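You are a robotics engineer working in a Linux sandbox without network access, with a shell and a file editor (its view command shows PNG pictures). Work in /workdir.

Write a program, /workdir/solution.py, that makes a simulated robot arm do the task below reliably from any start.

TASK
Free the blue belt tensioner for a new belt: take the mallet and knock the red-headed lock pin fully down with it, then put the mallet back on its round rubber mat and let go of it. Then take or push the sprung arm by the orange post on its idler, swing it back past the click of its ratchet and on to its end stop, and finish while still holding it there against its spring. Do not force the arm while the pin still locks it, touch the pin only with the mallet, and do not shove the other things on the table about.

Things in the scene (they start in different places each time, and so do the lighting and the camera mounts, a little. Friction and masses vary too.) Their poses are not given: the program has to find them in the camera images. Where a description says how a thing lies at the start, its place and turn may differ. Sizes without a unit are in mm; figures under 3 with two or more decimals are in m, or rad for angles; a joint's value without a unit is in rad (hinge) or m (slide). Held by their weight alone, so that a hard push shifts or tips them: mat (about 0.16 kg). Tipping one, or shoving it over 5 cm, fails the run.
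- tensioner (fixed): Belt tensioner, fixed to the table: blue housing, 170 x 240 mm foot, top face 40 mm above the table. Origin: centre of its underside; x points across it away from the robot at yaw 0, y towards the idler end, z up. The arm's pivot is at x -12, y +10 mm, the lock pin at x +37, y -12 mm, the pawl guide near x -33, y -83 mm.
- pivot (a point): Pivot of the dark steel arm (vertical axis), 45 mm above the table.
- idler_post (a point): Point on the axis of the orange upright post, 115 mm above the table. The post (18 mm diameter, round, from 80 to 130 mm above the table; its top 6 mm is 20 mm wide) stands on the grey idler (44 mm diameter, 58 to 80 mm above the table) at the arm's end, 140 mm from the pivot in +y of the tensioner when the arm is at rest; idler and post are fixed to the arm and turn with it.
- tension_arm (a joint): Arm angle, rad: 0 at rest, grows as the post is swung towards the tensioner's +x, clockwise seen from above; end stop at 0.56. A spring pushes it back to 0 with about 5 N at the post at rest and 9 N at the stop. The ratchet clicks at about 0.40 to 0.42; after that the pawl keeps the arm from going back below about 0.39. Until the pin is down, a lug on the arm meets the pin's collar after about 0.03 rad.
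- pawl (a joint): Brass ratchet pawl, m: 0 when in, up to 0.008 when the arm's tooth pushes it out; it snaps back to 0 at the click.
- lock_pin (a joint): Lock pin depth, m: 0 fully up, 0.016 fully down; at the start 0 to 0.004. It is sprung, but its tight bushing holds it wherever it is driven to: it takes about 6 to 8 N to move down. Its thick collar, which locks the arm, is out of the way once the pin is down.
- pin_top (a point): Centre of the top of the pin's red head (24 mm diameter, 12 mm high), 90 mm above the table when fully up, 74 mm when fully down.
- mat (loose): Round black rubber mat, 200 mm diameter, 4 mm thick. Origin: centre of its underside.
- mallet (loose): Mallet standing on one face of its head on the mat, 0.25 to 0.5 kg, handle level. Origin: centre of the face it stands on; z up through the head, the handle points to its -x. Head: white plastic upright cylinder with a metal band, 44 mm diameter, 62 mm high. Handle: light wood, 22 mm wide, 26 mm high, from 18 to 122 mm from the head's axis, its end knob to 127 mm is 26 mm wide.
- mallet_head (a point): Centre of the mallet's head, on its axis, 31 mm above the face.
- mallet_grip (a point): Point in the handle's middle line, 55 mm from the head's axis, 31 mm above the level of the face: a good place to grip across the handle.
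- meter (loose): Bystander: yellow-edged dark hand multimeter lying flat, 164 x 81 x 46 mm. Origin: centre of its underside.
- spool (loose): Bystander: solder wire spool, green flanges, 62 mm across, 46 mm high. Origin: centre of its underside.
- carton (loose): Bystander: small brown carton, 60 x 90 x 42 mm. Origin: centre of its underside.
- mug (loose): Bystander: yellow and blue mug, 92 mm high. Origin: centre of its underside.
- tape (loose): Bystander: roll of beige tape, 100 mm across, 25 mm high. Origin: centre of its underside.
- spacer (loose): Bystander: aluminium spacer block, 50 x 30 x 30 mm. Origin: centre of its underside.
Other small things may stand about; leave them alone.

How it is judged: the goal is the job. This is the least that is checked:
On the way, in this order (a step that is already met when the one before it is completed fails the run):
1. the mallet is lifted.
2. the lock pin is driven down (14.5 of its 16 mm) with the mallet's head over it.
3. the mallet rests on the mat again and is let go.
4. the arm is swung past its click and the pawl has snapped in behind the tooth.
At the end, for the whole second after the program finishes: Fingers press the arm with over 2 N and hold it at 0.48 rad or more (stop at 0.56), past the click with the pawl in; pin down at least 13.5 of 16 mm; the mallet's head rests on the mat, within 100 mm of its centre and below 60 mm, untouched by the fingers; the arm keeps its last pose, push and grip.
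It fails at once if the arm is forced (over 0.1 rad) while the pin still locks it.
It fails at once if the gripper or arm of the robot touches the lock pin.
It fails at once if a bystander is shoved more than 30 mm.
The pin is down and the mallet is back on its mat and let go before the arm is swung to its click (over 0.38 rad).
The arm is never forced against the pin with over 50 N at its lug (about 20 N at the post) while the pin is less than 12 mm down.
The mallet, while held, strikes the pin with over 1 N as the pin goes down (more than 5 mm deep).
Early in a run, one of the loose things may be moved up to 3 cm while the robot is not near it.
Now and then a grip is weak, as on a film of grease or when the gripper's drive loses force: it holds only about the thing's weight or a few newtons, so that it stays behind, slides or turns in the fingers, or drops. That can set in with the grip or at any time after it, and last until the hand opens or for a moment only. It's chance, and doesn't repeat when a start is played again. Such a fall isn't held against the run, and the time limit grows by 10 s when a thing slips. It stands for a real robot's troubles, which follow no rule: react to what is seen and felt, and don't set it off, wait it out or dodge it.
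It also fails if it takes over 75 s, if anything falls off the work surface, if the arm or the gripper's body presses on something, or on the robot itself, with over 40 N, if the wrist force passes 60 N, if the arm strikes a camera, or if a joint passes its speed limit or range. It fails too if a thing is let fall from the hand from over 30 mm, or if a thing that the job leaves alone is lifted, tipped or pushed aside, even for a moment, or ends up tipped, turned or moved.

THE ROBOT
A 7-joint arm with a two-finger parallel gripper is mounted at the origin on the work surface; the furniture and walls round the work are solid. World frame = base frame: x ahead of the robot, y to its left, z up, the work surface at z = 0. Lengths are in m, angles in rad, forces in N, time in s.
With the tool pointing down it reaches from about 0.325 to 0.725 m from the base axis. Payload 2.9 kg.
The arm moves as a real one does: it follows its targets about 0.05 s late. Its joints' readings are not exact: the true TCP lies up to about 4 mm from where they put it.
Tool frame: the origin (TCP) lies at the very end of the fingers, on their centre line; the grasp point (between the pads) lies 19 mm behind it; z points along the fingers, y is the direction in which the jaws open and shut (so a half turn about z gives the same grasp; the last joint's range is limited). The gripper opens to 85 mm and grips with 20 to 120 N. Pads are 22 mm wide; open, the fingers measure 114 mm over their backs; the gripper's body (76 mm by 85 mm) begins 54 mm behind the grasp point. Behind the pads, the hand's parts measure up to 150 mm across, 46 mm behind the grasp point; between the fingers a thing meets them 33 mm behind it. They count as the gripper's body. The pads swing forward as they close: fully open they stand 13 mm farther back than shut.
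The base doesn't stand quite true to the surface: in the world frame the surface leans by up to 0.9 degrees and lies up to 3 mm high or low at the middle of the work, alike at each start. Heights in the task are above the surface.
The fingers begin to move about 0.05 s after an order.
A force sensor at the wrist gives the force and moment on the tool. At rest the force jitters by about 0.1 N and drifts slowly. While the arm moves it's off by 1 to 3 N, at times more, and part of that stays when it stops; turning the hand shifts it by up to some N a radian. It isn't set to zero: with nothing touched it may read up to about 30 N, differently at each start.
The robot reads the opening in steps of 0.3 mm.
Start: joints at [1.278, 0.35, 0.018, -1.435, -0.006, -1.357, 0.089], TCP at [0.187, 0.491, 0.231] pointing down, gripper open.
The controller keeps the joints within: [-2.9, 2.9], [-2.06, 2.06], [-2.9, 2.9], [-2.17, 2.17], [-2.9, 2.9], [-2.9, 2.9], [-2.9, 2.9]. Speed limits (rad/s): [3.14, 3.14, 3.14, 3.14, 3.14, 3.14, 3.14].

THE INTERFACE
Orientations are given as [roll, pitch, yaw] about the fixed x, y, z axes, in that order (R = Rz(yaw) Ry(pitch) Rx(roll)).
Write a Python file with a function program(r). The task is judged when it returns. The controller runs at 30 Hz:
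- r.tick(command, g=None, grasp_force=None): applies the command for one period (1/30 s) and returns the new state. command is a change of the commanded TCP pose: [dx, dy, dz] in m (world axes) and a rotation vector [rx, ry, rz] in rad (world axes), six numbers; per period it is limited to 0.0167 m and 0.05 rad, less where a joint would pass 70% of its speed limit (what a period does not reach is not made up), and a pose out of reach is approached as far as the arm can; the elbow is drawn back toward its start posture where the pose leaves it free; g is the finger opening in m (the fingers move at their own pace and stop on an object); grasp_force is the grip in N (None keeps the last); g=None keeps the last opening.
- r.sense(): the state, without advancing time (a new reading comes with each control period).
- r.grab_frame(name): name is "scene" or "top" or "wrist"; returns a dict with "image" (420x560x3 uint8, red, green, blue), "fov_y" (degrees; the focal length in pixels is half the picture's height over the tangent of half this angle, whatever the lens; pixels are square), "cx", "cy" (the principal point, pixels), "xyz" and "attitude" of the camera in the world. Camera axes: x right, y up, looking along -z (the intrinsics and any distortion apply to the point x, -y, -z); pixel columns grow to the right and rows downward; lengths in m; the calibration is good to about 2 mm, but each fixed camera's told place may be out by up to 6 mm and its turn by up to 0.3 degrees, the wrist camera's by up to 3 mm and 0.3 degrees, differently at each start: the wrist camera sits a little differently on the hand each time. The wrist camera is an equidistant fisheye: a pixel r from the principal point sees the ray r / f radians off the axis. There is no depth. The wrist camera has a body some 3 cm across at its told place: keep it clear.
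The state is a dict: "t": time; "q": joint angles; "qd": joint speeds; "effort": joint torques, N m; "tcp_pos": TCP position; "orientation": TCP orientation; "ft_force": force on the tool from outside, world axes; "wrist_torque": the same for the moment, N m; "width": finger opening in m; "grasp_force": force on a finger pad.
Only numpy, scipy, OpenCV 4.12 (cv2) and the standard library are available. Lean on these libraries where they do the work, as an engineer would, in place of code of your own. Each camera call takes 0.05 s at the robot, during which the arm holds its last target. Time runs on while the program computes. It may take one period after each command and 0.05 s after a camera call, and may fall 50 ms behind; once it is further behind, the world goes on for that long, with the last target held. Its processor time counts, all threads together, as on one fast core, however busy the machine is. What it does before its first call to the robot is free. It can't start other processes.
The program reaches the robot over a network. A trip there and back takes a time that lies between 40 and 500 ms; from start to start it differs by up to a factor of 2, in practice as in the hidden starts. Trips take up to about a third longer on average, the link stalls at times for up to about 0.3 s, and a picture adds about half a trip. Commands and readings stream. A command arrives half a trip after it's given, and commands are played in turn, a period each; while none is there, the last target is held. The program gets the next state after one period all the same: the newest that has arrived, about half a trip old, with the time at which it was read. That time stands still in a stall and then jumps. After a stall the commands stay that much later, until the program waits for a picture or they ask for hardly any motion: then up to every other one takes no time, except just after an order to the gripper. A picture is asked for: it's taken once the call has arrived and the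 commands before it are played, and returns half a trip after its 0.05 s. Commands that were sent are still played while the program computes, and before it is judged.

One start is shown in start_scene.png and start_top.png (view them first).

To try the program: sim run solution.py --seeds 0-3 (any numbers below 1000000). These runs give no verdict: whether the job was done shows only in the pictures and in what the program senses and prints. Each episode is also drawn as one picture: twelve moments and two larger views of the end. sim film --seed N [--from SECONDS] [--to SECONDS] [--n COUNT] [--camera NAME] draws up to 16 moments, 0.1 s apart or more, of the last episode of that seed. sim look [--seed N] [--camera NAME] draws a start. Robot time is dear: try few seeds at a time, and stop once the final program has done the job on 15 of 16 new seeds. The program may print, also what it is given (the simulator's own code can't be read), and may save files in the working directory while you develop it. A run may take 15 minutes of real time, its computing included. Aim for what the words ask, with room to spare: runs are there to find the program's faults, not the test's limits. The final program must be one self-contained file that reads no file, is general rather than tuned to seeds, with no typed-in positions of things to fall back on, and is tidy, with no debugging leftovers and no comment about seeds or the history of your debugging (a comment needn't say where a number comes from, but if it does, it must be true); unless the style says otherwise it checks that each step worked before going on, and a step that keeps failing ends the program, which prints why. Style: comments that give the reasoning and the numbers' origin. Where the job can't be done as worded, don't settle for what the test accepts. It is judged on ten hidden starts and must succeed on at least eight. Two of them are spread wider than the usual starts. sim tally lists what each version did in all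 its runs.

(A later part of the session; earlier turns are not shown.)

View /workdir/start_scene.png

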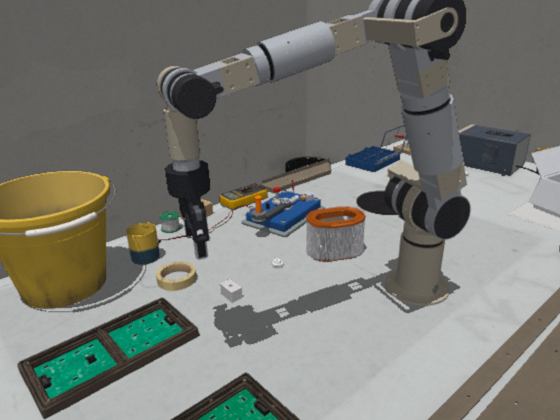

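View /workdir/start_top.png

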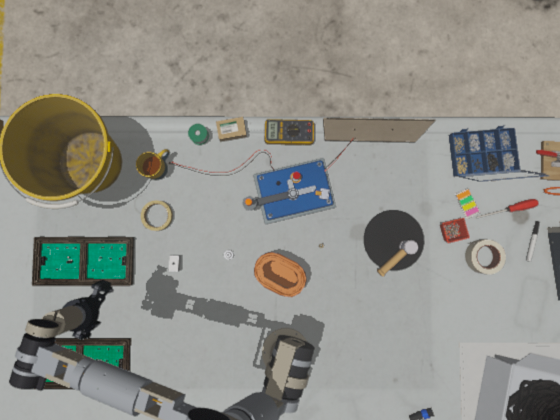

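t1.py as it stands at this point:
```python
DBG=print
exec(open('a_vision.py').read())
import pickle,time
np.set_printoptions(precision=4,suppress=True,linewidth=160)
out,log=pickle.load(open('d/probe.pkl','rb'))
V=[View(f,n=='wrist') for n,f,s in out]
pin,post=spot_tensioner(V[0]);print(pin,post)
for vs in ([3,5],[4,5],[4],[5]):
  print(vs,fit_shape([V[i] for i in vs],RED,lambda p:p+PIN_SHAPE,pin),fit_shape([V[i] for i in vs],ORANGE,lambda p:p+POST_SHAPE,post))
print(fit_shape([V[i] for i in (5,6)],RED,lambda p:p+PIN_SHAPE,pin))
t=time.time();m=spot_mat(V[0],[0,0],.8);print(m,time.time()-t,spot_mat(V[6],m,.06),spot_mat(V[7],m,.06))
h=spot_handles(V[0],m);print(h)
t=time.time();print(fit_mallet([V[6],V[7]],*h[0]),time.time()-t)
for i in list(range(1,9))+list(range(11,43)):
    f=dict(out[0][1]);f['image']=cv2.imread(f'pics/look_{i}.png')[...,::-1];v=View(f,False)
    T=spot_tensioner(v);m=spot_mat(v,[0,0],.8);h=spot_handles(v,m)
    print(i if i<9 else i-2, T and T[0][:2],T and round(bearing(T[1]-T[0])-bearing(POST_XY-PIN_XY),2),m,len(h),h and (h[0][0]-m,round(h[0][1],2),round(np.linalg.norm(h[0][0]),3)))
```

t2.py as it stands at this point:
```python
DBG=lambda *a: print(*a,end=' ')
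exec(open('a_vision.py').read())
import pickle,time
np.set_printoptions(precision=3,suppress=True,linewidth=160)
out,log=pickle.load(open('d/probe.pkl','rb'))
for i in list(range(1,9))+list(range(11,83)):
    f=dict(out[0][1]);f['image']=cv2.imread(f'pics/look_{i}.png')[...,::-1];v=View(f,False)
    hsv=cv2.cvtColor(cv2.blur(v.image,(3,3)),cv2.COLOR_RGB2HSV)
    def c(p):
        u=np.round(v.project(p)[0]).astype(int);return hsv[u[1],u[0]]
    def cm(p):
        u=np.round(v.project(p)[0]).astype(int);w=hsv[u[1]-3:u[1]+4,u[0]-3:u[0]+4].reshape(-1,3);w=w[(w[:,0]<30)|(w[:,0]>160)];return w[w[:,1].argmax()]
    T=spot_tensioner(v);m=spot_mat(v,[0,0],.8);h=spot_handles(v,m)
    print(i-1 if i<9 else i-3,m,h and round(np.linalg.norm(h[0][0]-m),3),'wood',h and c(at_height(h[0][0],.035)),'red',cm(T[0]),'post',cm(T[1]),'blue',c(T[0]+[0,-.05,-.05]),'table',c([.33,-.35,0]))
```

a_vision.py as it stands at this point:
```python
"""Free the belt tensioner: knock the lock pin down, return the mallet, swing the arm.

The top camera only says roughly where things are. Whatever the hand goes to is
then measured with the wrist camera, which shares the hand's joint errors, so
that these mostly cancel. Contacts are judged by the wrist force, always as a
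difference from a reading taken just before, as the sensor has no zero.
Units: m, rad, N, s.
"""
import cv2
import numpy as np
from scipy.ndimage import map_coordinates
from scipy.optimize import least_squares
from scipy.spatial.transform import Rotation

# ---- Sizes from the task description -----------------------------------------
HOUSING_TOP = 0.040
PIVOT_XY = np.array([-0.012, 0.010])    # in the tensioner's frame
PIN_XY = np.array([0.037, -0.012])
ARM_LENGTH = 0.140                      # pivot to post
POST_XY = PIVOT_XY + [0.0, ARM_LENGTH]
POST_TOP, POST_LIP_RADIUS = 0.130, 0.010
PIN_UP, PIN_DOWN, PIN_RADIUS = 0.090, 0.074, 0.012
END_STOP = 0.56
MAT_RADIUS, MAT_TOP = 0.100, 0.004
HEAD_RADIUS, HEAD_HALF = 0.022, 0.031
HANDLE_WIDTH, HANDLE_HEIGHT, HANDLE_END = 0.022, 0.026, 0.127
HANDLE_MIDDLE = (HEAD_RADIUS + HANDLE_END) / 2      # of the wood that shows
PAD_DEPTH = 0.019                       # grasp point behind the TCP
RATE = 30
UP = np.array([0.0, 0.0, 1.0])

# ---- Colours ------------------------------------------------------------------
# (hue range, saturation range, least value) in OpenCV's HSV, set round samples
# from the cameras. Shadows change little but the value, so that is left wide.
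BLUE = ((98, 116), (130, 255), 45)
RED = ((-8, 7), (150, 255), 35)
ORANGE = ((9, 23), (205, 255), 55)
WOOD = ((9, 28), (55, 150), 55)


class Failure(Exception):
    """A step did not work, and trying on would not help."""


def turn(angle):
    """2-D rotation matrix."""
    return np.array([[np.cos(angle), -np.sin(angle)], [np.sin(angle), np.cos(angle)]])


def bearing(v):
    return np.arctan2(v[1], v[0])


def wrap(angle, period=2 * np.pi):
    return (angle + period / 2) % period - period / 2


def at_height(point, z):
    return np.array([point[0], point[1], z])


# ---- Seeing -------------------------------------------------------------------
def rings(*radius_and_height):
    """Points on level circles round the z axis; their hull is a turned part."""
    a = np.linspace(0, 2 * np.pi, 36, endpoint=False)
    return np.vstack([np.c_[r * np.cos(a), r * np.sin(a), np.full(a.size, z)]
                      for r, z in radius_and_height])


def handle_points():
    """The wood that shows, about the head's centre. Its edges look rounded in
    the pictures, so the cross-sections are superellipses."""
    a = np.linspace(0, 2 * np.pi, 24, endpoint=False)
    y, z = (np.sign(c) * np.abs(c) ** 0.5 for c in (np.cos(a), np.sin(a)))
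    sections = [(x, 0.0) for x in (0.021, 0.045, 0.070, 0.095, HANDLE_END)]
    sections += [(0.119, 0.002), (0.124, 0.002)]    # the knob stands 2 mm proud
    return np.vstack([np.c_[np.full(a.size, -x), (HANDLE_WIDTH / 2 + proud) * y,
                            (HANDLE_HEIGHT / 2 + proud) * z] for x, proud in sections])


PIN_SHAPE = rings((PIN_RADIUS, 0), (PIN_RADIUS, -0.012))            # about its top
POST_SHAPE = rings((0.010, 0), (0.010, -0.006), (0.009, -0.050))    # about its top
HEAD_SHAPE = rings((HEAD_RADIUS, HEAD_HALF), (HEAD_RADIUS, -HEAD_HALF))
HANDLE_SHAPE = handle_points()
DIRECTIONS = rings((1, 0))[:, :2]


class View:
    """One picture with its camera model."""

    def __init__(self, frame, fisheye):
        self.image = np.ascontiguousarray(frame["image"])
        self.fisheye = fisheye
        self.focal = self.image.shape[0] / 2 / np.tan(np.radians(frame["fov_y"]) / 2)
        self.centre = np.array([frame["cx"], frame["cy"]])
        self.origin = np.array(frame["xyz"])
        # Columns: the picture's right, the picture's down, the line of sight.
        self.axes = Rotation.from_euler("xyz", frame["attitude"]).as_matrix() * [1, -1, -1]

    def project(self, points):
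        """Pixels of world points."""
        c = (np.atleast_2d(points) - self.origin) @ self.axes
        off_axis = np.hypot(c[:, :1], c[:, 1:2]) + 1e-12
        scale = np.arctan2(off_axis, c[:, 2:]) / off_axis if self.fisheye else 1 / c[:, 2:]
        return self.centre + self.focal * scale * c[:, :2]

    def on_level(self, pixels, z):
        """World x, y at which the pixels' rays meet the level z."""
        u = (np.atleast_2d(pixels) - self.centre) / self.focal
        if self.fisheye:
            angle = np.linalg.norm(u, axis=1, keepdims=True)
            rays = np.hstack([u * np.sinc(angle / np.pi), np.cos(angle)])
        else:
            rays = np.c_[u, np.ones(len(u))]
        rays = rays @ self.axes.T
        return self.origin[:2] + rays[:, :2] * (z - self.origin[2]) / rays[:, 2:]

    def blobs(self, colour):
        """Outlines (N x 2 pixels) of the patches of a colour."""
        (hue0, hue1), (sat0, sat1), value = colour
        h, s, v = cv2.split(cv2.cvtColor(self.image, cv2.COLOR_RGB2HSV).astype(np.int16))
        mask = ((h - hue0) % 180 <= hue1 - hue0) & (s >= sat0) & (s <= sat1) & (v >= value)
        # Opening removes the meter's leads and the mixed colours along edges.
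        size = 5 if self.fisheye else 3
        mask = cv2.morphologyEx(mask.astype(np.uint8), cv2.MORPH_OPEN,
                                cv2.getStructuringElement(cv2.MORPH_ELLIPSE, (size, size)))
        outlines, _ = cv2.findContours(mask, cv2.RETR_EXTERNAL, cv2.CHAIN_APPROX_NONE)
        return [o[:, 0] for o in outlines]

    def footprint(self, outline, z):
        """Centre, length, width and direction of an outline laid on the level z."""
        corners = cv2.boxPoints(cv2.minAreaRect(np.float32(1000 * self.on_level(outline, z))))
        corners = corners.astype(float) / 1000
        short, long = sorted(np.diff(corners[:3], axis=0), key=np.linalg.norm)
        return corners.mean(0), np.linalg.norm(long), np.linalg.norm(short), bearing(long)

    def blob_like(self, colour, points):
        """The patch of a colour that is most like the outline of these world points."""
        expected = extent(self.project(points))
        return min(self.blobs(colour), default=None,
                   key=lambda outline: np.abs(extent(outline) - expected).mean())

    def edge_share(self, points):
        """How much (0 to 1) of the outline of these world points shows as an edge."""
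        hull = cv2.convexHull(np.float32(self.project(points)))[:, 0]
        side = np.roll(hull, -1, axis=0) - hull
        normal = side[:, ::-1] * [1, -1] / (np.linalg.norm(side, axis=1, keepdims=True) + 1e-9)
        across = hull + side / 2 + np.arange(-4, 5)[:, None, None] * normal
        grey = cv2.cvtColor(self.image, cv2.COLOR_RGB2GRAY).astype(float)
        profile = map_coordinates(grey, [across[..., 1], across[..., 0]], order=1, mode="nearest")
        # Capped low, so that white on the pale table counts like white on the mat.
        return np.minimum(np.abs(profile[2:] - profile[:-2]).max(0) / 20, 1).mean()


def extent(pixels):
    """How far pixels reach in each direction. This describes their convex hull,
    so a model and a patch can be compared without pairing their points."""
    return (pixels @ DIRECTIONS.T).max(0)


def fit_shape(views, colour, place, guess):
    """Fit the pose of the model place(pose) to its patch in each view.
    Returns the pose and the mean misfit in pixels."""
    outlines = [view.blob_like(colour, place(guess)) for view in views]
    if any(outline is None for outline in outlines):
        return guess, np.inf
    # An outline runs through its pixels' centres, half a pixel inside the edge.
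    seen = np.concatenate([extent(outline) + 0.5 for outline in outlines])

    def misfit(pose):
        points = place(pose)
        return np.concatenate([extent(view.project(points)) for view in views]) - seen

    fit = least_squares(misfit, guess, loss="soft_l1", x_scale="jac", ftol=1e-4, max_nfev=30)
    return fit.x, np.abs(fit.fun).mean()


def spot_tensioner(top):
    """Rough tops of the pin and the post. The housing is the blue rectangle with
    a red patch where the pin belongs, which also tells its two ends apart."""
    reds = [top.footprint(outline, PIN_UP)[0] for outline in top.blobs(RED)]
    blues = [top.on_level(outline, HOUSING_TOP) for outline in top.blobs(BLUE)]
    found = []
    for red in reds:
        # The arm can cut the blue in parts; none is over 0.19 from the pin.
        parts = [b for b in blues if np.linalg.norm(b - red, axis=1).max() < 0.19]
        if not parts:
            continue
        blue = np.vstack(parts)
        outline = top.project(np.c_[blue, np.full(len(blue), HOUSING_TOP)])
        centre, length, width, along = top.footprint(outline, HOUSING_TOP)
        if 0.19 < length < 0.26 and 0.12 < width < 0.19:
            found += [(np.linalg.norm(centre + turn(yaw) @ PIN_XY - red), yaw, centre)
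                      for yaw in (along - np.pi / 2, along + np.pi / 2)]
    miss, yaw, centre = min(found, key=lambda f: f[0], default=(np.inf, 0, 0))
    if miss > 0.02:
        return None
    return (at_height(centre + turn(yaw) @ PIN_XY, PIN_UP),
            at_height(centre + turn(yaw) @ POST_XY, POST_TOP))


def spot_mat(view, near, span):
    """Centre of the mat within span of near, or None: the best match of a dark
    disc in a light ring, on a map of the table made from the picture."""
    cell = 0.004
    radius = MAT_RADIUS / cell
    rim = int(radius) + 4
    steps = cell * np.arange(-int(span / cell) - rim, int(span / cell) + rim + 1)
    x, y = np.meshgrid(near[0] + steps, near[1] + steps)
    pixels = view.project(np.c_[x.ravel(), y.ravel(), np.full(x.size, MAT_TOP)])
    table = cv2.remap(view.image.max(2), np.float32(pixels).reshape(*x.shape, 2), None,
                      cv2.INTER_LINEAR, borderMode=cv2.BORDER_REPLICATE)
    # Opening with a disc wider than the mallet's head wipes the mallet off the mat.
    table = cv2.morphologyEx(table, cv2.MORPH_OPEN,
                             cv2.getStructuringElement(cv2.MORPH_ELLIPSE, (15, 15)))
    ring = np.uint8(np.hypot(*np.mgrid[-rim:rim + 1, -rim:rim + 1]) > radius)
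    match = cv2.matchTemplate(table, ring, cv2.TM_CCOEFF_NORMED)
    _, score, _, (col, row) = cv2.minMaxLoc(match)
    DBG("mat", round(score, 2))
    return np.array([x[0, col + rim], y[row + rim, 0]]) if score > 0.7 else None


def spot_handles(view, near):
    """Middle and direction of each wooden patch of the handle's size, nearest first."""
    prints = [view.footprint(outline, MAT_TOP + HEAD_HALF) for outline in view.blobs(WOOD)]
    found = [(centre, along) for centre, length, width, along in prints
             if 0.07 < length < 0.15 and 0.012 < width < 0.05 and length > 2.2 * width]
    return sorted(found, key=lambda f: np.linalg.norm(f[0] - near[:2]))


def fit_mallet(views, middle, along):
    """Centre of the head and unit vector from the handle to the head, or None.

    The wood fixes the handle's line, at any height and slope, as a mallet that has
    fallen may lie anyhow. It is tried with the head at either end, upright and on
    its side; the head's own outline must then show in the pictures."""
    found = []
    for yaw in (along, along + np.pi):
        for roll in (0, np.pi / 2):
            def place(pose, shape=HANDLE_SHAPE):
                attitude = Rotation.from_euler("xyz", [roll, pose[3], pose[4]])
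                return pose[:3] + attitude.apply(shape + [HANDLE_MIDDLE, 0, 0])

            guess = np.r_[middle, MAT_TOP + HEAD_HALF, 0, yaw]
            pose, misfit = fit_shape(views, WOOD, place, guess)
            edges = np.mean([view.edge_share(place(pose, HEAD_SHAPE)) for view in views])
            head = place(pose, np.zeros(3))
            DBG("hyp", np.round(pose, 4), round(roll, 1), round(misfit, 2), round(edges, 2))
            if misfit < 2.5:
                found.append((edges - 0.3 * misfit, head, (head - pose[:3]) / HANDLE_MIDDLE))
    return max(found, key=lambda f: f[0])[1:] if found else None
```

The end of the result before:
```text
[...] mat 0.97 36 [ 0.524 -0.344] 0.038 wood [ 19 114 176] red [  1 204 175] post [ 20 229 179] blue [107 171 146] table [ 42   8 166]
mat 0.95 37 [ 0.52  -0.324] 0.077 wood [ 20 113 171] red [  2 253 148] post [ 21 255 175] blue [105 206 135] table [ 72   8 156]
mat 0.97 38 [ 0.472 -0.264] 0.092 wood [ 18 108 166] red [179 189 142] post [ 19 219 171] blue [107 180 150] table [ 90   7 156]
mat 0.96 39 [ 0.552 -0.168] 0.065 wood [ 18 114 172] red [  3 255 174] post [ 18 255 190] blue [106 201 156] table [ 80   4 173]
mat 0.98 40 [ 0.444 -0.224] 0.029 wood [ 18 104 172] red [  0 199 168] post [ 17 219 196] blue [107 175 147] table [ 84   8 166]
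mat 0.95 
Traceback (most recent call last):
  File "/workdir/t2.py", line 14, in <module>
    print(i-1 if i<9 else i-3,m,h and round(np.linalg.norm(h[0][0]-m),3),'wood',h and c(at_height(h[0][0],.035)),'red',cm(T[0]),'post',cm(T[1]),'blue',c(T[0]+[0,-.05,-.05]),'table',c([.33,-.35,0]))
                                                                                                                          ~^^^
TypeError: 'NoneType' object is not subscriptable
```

```bash
cd /workdir; sed -i 's/^    print(i-1/    if T is None: print(i-3,"NO TENS"); continue\n    print(i-1/; s/list(range(1,9))+list(range(11,83))/range(44,83)/' t2.py; python3 t2.py; python3 -c "
import cv2,numpy as np
ims=[cv2.imread(f'pics/look_{i}.png')[110:290,130:470] for i in range(43,83)]
cv2.imwrite('m.png',np.vstack([np.hstack(ims[i:i+5]) for i in range(0,40,5)]))"
```

View /workdir/m.png

```text
mat 0.95 41 NO TENS
mat 0.97 42 [ 0.352 -0.328] 0.129 wood [ 19 105 167] red [179 172 148] post [ 16 183 173] blue [108 158 134] table [100  14  56]
mat 0.96 43 [ 0.5   -0.324] 0.056 wood [ 22 109 187] red [  2 255 180] post [ 20 255 189] blue [106 192 149] table [ 26  12 170]
mat 0.95 44 [ 0.508 -0.22 ] 0.119 wood [ 18 121 171] red [  2 249 136] post [ 16 255 185] blue [106 200 135] table [ 50   5 160]
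mat 0.95 45 [ 0.476 -0.176] 0.05 wood [ 21 118 160] red [  2 246 138] post [ 16 255 179] blue [108 197 123] table [ 60   7 151]
mat 0.95 46 [ 0.54  -0.384] 0.105 wood [ 21 101 170] red [  2 255 150] post [ 18 255 177] blue [107 185 145] table [ 50   5 161]
mat 0.97 47 [ 0.5   -0.356] 0.098 wood [ 20 109 183] red [  2 252 155] post [ 18 255 186] blue [106 203 138] table [103  11 160]
mat 0.93 48 [ 0.54  -0.352] 0.049 wood [ 19 130 163] red [  2 255 180] post [ 18 255 193] blue [107 193 127] table [ 23  14 164]
mat 0.95 49 [ 0.528 -0.328] 0.105 wood [ 18 106 159] red [  0 197 157] post [ 16 216 176] blue [107 175 131] table [ 94  14 151]
mat 0.96 50 [ 0.416 -0.328] 0.046 wood [ 19 111 179] red [  3 248 171] post [ 17 255 203] blue [106 194 155] table [150   8  33]
mat 0.96 51 [ 0.496 -0.264] 0.127 wood [ 19 125 169] red [  3 255 165] post [ 20 255 175] blue [105 199 137] table [ 38   6 161]
mat 0.96 52 [ 0.496 -0.324] 0.079 wood [ 19 107 214] red [  3 250 168] post [ 17 255 216] blue [106 194 113] table [ 40   4 174]
mat 0.94 53 [ 0.556 -0.232] 0.109 wood [ 18 115 148] red [  3 253 165] post [ 16 255 191] blue [107 201 127] table [ 83   6 158]
mat 0.94 54 [ 0.536 -0.356] 0.042 wood [ 19 102 158] red [179 171 163] post [ 18 170 177] blue [108 158 160] table [ 90   5 161]
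mat 0.96 55 [ 0.444 -0.252] 0.078 wood [ 19 119 152] red [  2 253 151] post [ 17 255 172] blue [106 208 135] table [ 75   7 148]
mat 0.95 56 [ 0.516 -0.312] 0.082 wood [ 17 106 190] red [  2 248 149] post [ 17 255 196] blue [106 201 150] table [ 85   9 169]
mat 0.95 57 [ 0.508 -0.228] 0.101 wood [ 18 111 142] red [  2 251 139] post [ 16 255 178] blue [105 209 150] table [ 94  13 156]
mat 0.93 58 [ 0.548 -0.208] 0.092 wood [ 21 106 161] red [179 171 136] post [ 14 213 180] blue [108 156 124] table [ 83   7 146]
mat 0.95 59 [ 0.396 -0.304] 0.026 wood [ 20 119 172] red [  0 205 157] post [ 20 207 182] blue [107 196 164] table [ 20 117 139]
mat 0.95 60 [ 0.488 -0.208] 0.021 wood [ 20 115 173] red [  0 184 150] post [ 14 210 182] blue [107 164 126] table [ 80   5 156]
mat 0.95 61 [ 0.492 -0.172] 0.096 wood [ 19 112 168] red [  2 244 167] post [ 19 240 190] blue [108 180 159] table [101  16 175]
mat 0.96 62 [ 0.496 -0.144] 0.039 wood [ 17 114 161] red [  2 255 170] post [ 20 255 175] blue [106 207 155] table [ 83   6 165]
mat 0.95 63 [ 0.488 -0.332] 0.112 wood [ 18 108 167] red [  0 186 144] post [ 16 222 177] blue [107 172 147] table [ 70   5 154]
mat 0.98 64 [ 0.492 -0.312] 0.03 wood [ 25  88 176] red [  2 255 169] post [ 22 255 180] blue [106 204 160] table [ 75   6 173]
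mat 0.95 65 [ 0.54 -0.32] 0.085 wood [ 19 111 166] red [  3 247 167] post [ 17 255 198] blue [106 200 140] table [ 85   9 164]
mat 0.93 66 [ 0.532 -0.212] 0.094 wood [ 21  88 186] red [  2 253 161] post [ 20 255 194] blue [106 199 145] table [ 60   4 171]
mat 0.97 67 [ 0.492 -0.332] 0.079 wood [ 18 125 173] red [  2 253 151] post [ 17 255 185] blue [106 199 128] table [ 38   6 157]
mat 0.94 68 [ 0.512 -0.344] 0.018 wood [ 17 104 159] red [  0 174 139] post [ 14 212 185] blue [108 168 146] table [ 84   8 165]
mat 0.95 69 [ 0.46 -0.18] 0.087 wood [ 17 103 159] red [179 178 152] post [ 15 214 185] blue [107 166 146] table [ 83   7 154]
mat 0.94 70 [ 0.432 -0.192] 0.124 wood [ 20  94 179] red [  0 179 154] post [ 13 186 148] blue [108 171 149] table [ 97  14 162]
mat 0.92 71 NO TENS
mat 0.93 72 [ 0.54 -0.38] 0.032 wood [ 19 114 157] red [  0 180 149] post [ 14 203 176] blue [107 161 128] table [ 83   7 150]
mat 0.9 73 [ 0.54  -0.248] 0.115 wood [ 18 115 162] red [  2 252 153] post [ 17 255 194] blue [106 205 137] table [ 90   8 159]
mat 0.96 74 [ 0.496 -0.252] 0.107 wood [ 19 121 152] red [  2 250 162] post [ 16 255 190] blue [106 201 132] table [ 60   7 153]
mat 0.94 75 [ 0.48 -0.34] 0.088 wood [ 17 115 179] red [  2 250 162] post [ 19 234 185] blue [105 199 149] table [ 70   5 160]
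mat 0.96 76 [ 0.464 -0.196] 0.091 wood [ 18 104 172] red [  2 241 149] post [ 17 255 192] blue [106 206 130] table [ 99  16 155]
mat 0.94 77 [ 0.516 -0.344] 0.069 wood [ 19 113 169] red [  2 252 159] post [ 17 255 204] blue [106 199 136] table [ 60   3 166]
mat 0.96 78 [ 0.468 -0.192] 0.068 wood [ 24  80 182] red [  2 248 171] post [ 20 255 185] blue [106 209 160] table [ 99  28 174]
mat 0.96 79 NO TENS
```

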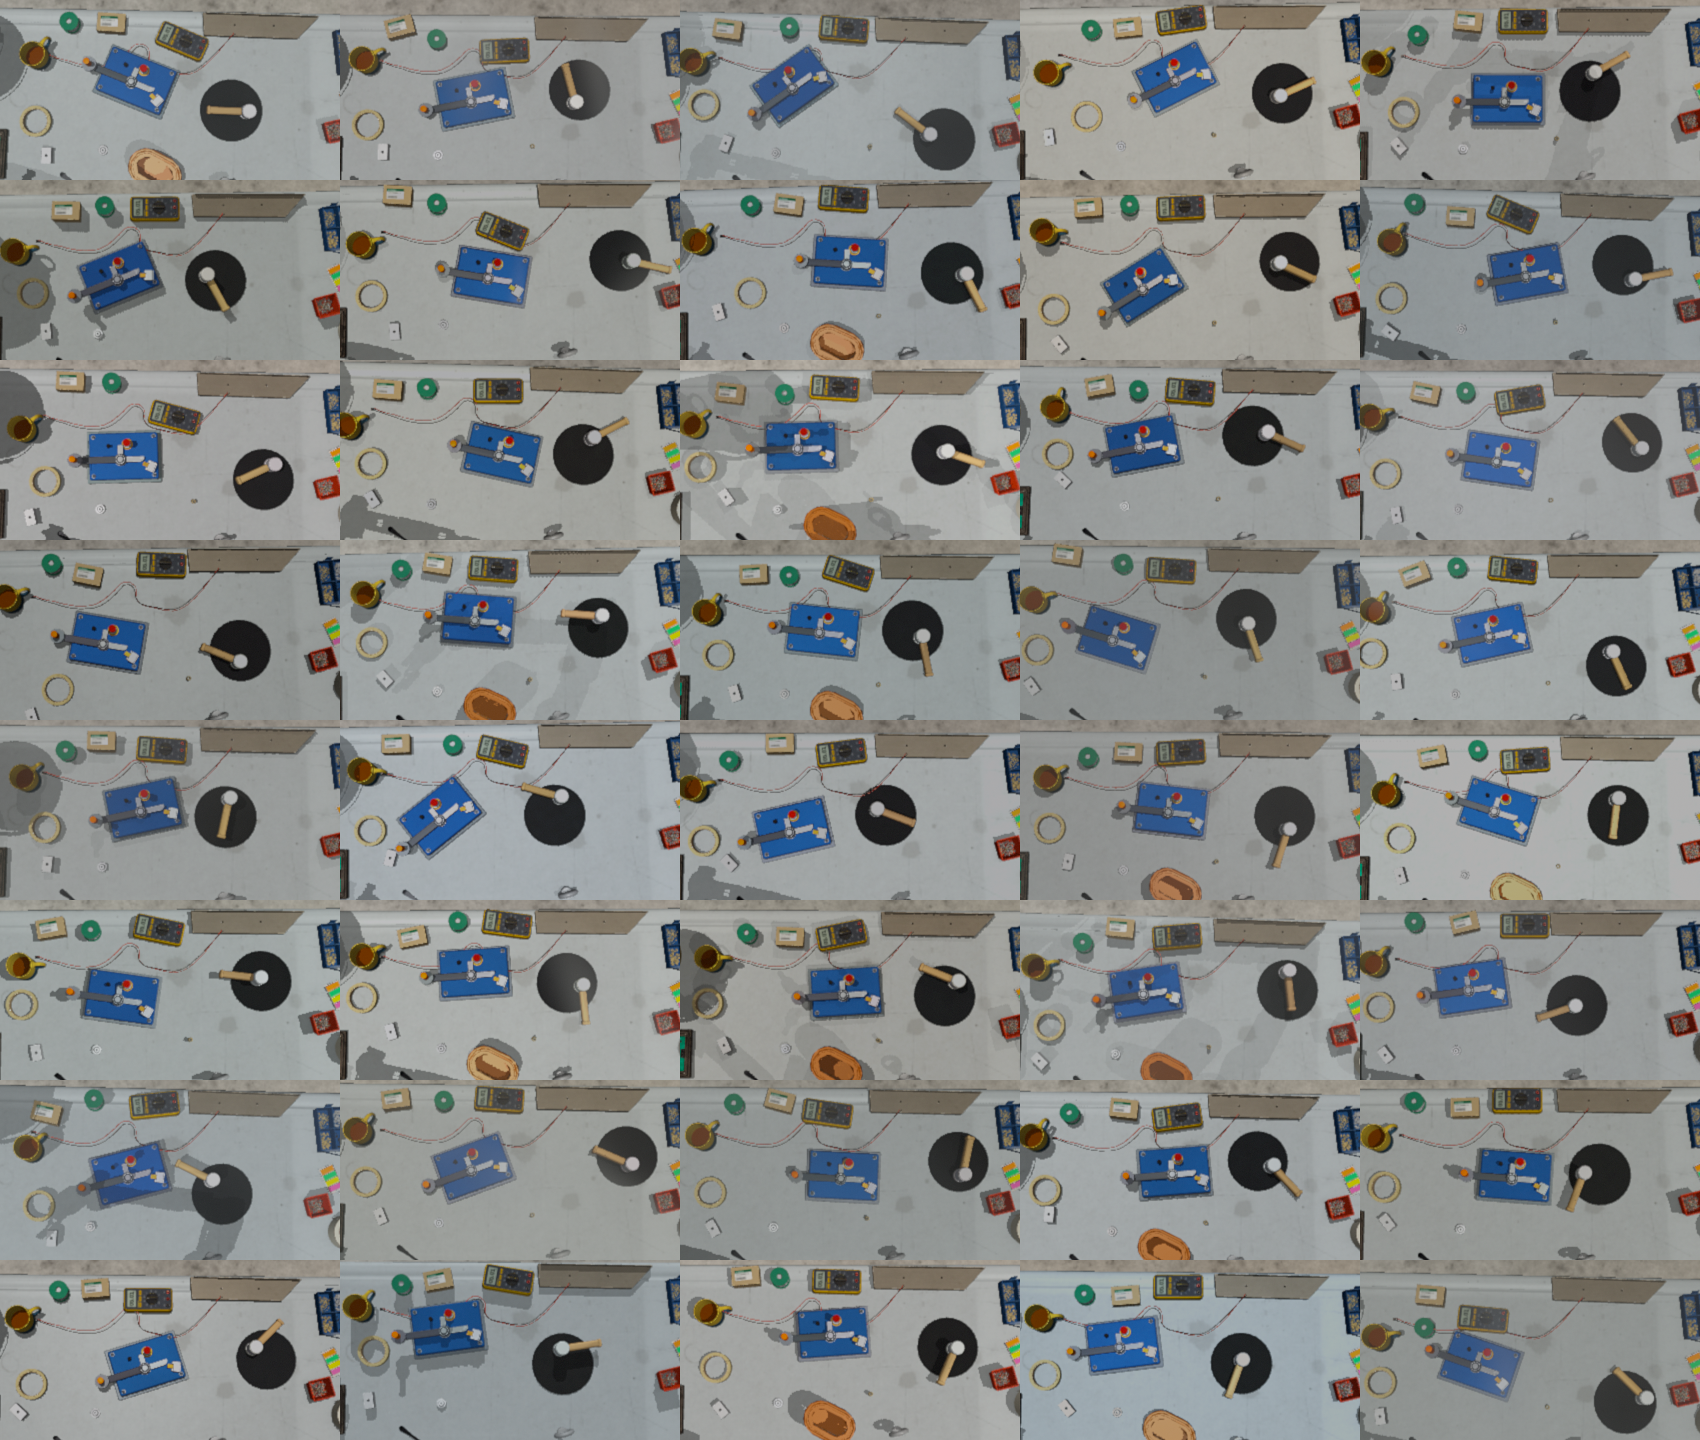

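```bash
cd /workdir; python3 - <<'E'
s=open('a_vision.py').read()
def rep(a,b,new):
    global s
    i=s.index(a); j=s.index(b,i); s=s[:i]+new+s[j:]
rep('# (hue range, sat','class Failure','''# Hue range, saturation floors and saturation ceiling in OpenCV's HSV, set round
# samples from the cameras. Shadows leave hue and saturation alone, but haze and
# glare wash the saturation out, so several floors are tried and shape decides.
BLUE = ((98, 118), (70, 120), 255)
RED = ((-9, 8), (80, 120, 160), 255)
ORANGE = ((8, 29), (100, 145, 190), 255)
WOOD = ((9, 33), (35, 50, 65, 85), 170)


''')
s=s.replace('''        self.image = np.ascontiguousarray(frame["image"])
''','''        # The grey table fills most of the brighter half of any picture, so making
        # that half neutral takes out the tint of the light.
        sample = frame["image"][::6, ::6].reshape(-1, 3)
        table = np.median(sample[sample.min(1) >= np.median(sample.min(1))], axis=0)
        self.image = cv2.transform(np.ascontiguousarray(frame["image"]),
                                   np.diag(table.mean() / table))
        self.outlines = {}
''')
rep('    def blobs(','    def footprint','''    def blobs(self, colour):
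        """Outlines (N x 2 pixels) of the patches of a colour, at all its floors."""
        if colour not in self.outlines:
            (hue0, hue1), floors, ceiling = colour
            h, s, v = cv2.split(cv2.cvtColor(self.image, cv2.COLOR_RGB2HSV).astype(np.int16))
            # In dark pixels (fingers, mat) the hue is only noise.
            tinted = ((h - hue0) % 180 <= hue1 - hue0) & (s <= ceiling) & (v >= 45)
            # Opening removes the meter's leads and the mixed colours along edges.
            brush = cv2.getStructuringElement(cv2.MORPH_ELLIPSE, (5, 5) if self.fisheye else (3, 3))
            self.outlines[colour] = []
            for floor in floors:
                mask = cv2.morphologyEx(np.uint8(tinted & (s >= floor)), cv2.MORPH_OPEN, brush)
                outlines, _ = cv2.findContours(mask, cv2.RETR_EXTERNAL, cv2.CHAIN_APPROX_NONE)
                self.outlines[colour] += [o[:, 0] for o in outlines if len(o) >= 10]
        return self.outlines[colour]

''')
rep('    def blob_like','    def edge_share','''    def blob_like(self, colour, expected):
        """Extent of the patch of a colour that is most like the expected one, or None.
        Shape counts for more than place, as the place is the less well known."""
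        def unlike(seen):
            shift = DIRECTIONS.T @ (seen - expected) * 2 / len(DIRECTIONS)
            return np.abs(seen - expected - DIRECTIONS @ shift).mean() + 0.1 * np.hypot(*shift)

        return min(map(extent, self.blobs(colour)), key=unlike, default=None)

''')
rep('def fit_shape','def spot_tensioner','''def fit_shape(views, colour, place, guess):
    """Fit the pose of the model place(pose) to its patch in two or more views.
    Returns the pose and the mean misfit in pixels."""
    def expected(x):
        # The last unknown is the rim of a pixel or so that a colour threshold adds
        # or shaves off. With it, depth rests on parallax and not on apparent size.
        points = place(x[:-1])
        return np.array([extent(view.project(points)) for view in views]) + x[-1]

    x = np.r_[guess, 0.0]
    for _ in range(2):      # the second round picks the patches with a better pose
        seen = [view.blob_like(colour, e) for view, e in zip(views, expected(x))]
        if any(patch is None for patch in seen):
            return guess, np.inf
        fit = least_squares(lambda x: np.r_[(expected(x) - seen).ravel(), x[-1]], x,
                            loss="soft_l1", x_scale="jac", ftol=1e-3, max_nfev=25)
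        x = fit.x
    return x[:-1], np.abs(fit.fun).mean() + max(0, abs(x[-1]) - 2)


''')
s=s.replace("""    found = []
    for red in reds:""","""    found = []
    for red in reds:""")
open('a_vision.py','w').write(s)
E
python3 t1.py | head -14; sed -i 's/range(44,83)/list(range(1,9))+list(range(11,83))/' t2.py; python3 t2.py | cut -c1-42 | paste - - - -
```

```text
[0.5526 0.066  0.09  ] [0.5573 0.2352 0.13  ]
[3, 5] (array([0.5497, 0.0669, 0.0899]), np.float64(0.4466990715179641)) (array([0.5562, 0.2355, 0.1346]), np.float64(0.443541215393117))
[4, 5] (array([0.5498, 0.0669, 0.09  ]), np.float64(0.4154387345692592)) (array([0.556 , 0.2362, 0.1338]), np.float64(0.3871154116621291))
[4] (array([0.5481, 0.0699, 0.0713]), np.float64(0.21519223488302683)) (array([0.5552, 0.2472, 0.1218]), np.float64(0.2680999275640527))
[5] (array([0.5423, 0.0648, 0.067 ]), np.float64(0.2066401717393869)) (array([0.5508, 0.2461, 0.1185]), np.float64(0.21182398233337726))
(array([0.5503, 0.0671, 0.0904]), np.float64(0.8140900827263018))
mat 0.95
mat 0.85
mat 0.69
[ 0.512 -0.184] 0.033917903900146484 [ 0.504 -0.184] None
[(array([ 0.5262, -0.1519]), np.float64(-1.5674356824045128)), (array([ 0.5262, -0.1504]), np.float64(-1.5674367545389118)), (array([ 0.5262, -0.1504]), np.float64(-1.5674351758717755)), (array([ 0.5262, -0.1504]), np.float64(-1.5674360551263051)), (array([ 0.3062, -0.5951]), np.float64(-0.001219865104755344)), (array([0.4462, 0.3846]), np.float64(-0.17337579978302348)), (array([-0.1219,  0.3653]), np.float64(1.2258368999915867)), (array([0.2973, 0.65  ]), np.float64(0.0026497006604190424)), (array([0.3617, 0.7372]), np.float64(-1.5681911939630286)), (array([0.8712, 0.9281]), np.float64(0.054157699797377605)), (array([0.8713, 0.9309]), np.float64(-0.004404698527841859)), (array([0.8746, 0.9299]), np.float64(0.05509496768197165)), (array([0.8762, 0.93  ]), np.float64(0.05434564047953514)), (array([1.0834, 0.9364]), np.float64(0.055095898037436676))]
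hyp [ 0.5266 -0.1513  0.0618 -0.3403 -1.5248] 0 0.79 0.35
hyp [ 0.5268 -0.1516  0.0631 -0.2802 -1.5278] 1.6 1.56 0.18
hyp [ 0.5267 -0.1517  0.0623  0.328   1.6268] 0 1.36 0.5
mat 0.95 0 [ 0.512 -0.184] 0.035 wood [ 16	mat 0.97 1 [ 0.468 -0.204] 0.066 wood [ 19	mat 0.92 2 [ 0.564 -0.208] 0.116 wood [ 18	mat 0.96 3 [ 0.572 -0.316] 0.118 wood [ 17
mat 0.96 4 [ 0.484 -0.368] 0.041 wood [ 18	mat 0.94 5 [ 0.484 -0.36 ] 0.051 wood [ 20	mat 0.93 6 [ 0.564 -0.168] 0.062 wood [ 21	mat 0.97 7 [ 0.428 -0.18 ] 0.034 wood [ 17
mat 0.95 8 [ 0.524 -0.284] 0.042 wood [ 24	mat 0.95 9 [ 0.492 -0.216] 0.096 wood [ 17	mat 0.94 10 [ 0.44 -0.3 ] 0.053 wood [ 18 	mat 0.95 11 [ 0.404 -0.168] 0.085 wood [ 1
mat 0.95 12 [ 0.52  -0.244] 0.025 wood [ 1	mat 0.98 13 [ 0.476 -0.276] 0.035 wood [ 1	mat 0.94 14 [ 0.512 -0.404] 0.102 wood [ 1	mat 0.94 15 [ 0.564 -0.348] 0.102 wood [ 1
mat 0.95 16 [ 0.54  -0.256] 0.053 wood [ 1	mat 0.97 17 [ 0.468 -0.2  ] 0.102 wood [ 1	mat 0.95 18 [ 0.536 -0.244] 0.072 wood [ 1	mat 0.95 19 [ 0.524 -0.336] 0.1 wood [ 16 
mat 0.92 20 [ 0.428 -0.32 ] 0.109 wood [ 1	mat 0.95 21 [ 0.42  -0.292] 0.078 wood [ 1	mat 0.95 22 [ 0.516 -0.26 ] 0.029 wood [ 2	mat 0.94 23 [ 0.516 -0.216] 0.017 wood [ 1
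mat 0.96 24 [ 0.456 -0.348] 0.048 wood [ 2	mat 0.91 25 [ 0.56 -0.34] 0.085 wood [ 16 	mat 0.94 26 [ 0.556 -0.28 ] 0.076 wood [ 1	mat 0.92 27 [ 0.56  -0.208] 0.106 wood [ 1
mat 0.97 28 [ 0.408 -0.244] 0.017 wood [ 1	mat 0.96 29 [ 0.512 -0.292] 0.069 wood [ 1	mat 0.94 30 [ 0.5   -0.344] 0.122 wood [ 1	mat 0.94 31 [ 0.476 -0.276] 0.076 wood [ 1
mat 0.96 32 [ 0.472 -0.24 ] 0.024 wood [ 1	mat 0.97 33 [ 0.504 -0.292] 0.022 wood [ 1	mat 0.96 34 [ 0.488 -0.176] 0.103 wood [ 2	mat 0.97 35 [ 0.5   -0.304] 0.03 wood [ 17
mat 0.97 36 [ 0.524 -0.344] 0.037 wood [ 1	mat 0.95 37 [ 0.52  -0.324] 0.076 wood [ 1	mat 0.97 38 [ 0.472 -0.264] 0.091 wood [ 1	mat 0.96 39 [ 0.552 -0.168] 0.065 wood [ 1
mat 0.98 40 [ 0.444 -0.224] 0.028 wood [ 1	mat 0.95 41 [ 0.512 -0.252] 0.049 wood [ 1	mat 0.97 42 [ 0.352 -0.328] 0.129 wood [ 1	mat 0.96 43 [ 0.5   -0.324] 0.055 wood [ 2
mat 0.95 44 [ 0.508 -0.22 ] 0.118 wood [ 1	mat 0.95 45 [ 0.476 -0.176] 0.05 wood [ 20	mat 0.95 46 [ 0.54  -0.384] 0.104 wood [ 2	mat 0.97 47 [ 0.5   -0.356] 0.098 wood [ 1
mat 0.93 48 [ 0.54  -0.352] 0.048 wood [ 1	mat 0.95 49 [ 0.528 -0.328] 0.105 wood [ 1	mat 0.96 50 [ 0.416 -0.328] 0.046 wood [ 1	mat 0.96 51 [ 0.496 -0.264] 0.126 wood [ 1
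mat 0.96 52 [ 0.496 -0.324] 0.078 wood [ 1	mat 0.94 53 [ 0.556 -0.232] 0.108 wood [ 1	mat 0.94 54 [ 0.536 -0.356] 0.042 wood [ 1	mat 0.96 55 [ 0.444 -0.252] 0.078 wood [ 1
mat 0.95 56 [ 0.516 -0.312] 0.082 wood [ 1	mat 0.95 57 [ 0.508 -0.232] 0.099 wood [ 1	mat 0.93 58 [ 0.548 -0.208] 0.092 wood [ 2	mat 0.95 59 [ 0.396 -0.304] 0.027 wood [ 1
mat 0.95 60 [ 0.488 -0.208] 0.02 wood [ 19	mat 0.96 61 [ 0.492 -0.172] 0.096 wood [ 1	mat 0.96 62 [ 0.496 -0.144] 0.039 wood [ 1	mat 0.95 63 [ 0.488 -0.332] 0.112 wood [ 1
mat 0.98 64 [ 0.492 -0.312] 0.03 wood [ 24	mat 0.95 65 [ 0.54 -0.32] 0.085 wood [ 17 	mat 0.93 66 [ 0.532 -0.212] 0.093 wood [ 1	mat 0.97 67 [ 0.492 -0.332] 0.079 wood [ 1
mat 0.94 68 [ 0.512 -0.344] 0.018 wood [ 1	mat 0.95 69 [ 0.46 -0.18] 0.087 wood [ 16 	mat 0.94 70 [ 0.432 -0.192] 0.123 wood [ 1	mat 0.92 71 [ 0.556 -0.408] 0.068 wood [ 1
mat 0.93 72 [ 0.54 -0.38] 0.032 wood [ 18 	mat 0.9 73 [ 0.54  -0.248] 0.114 wood [ 18	mat 0.96 74 [ 0.496 -0.252] 0.107 wood [ 1	mat 0.94 75 [ 0.48 -0.34] 0.088 wood [ 17 
mat 0.96 76 [ 0.464 -0.196] 0.091 wood [ 1	mat 0.94 77 [ 0.516 -0.344] 0.069 wood [ 1	mat 0.96 78 [ 0.468 -0.192] 0.067 wood [ 1	mat 0.96 79 [ 0.344 -0.332] 0.064 wood [ 1
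```

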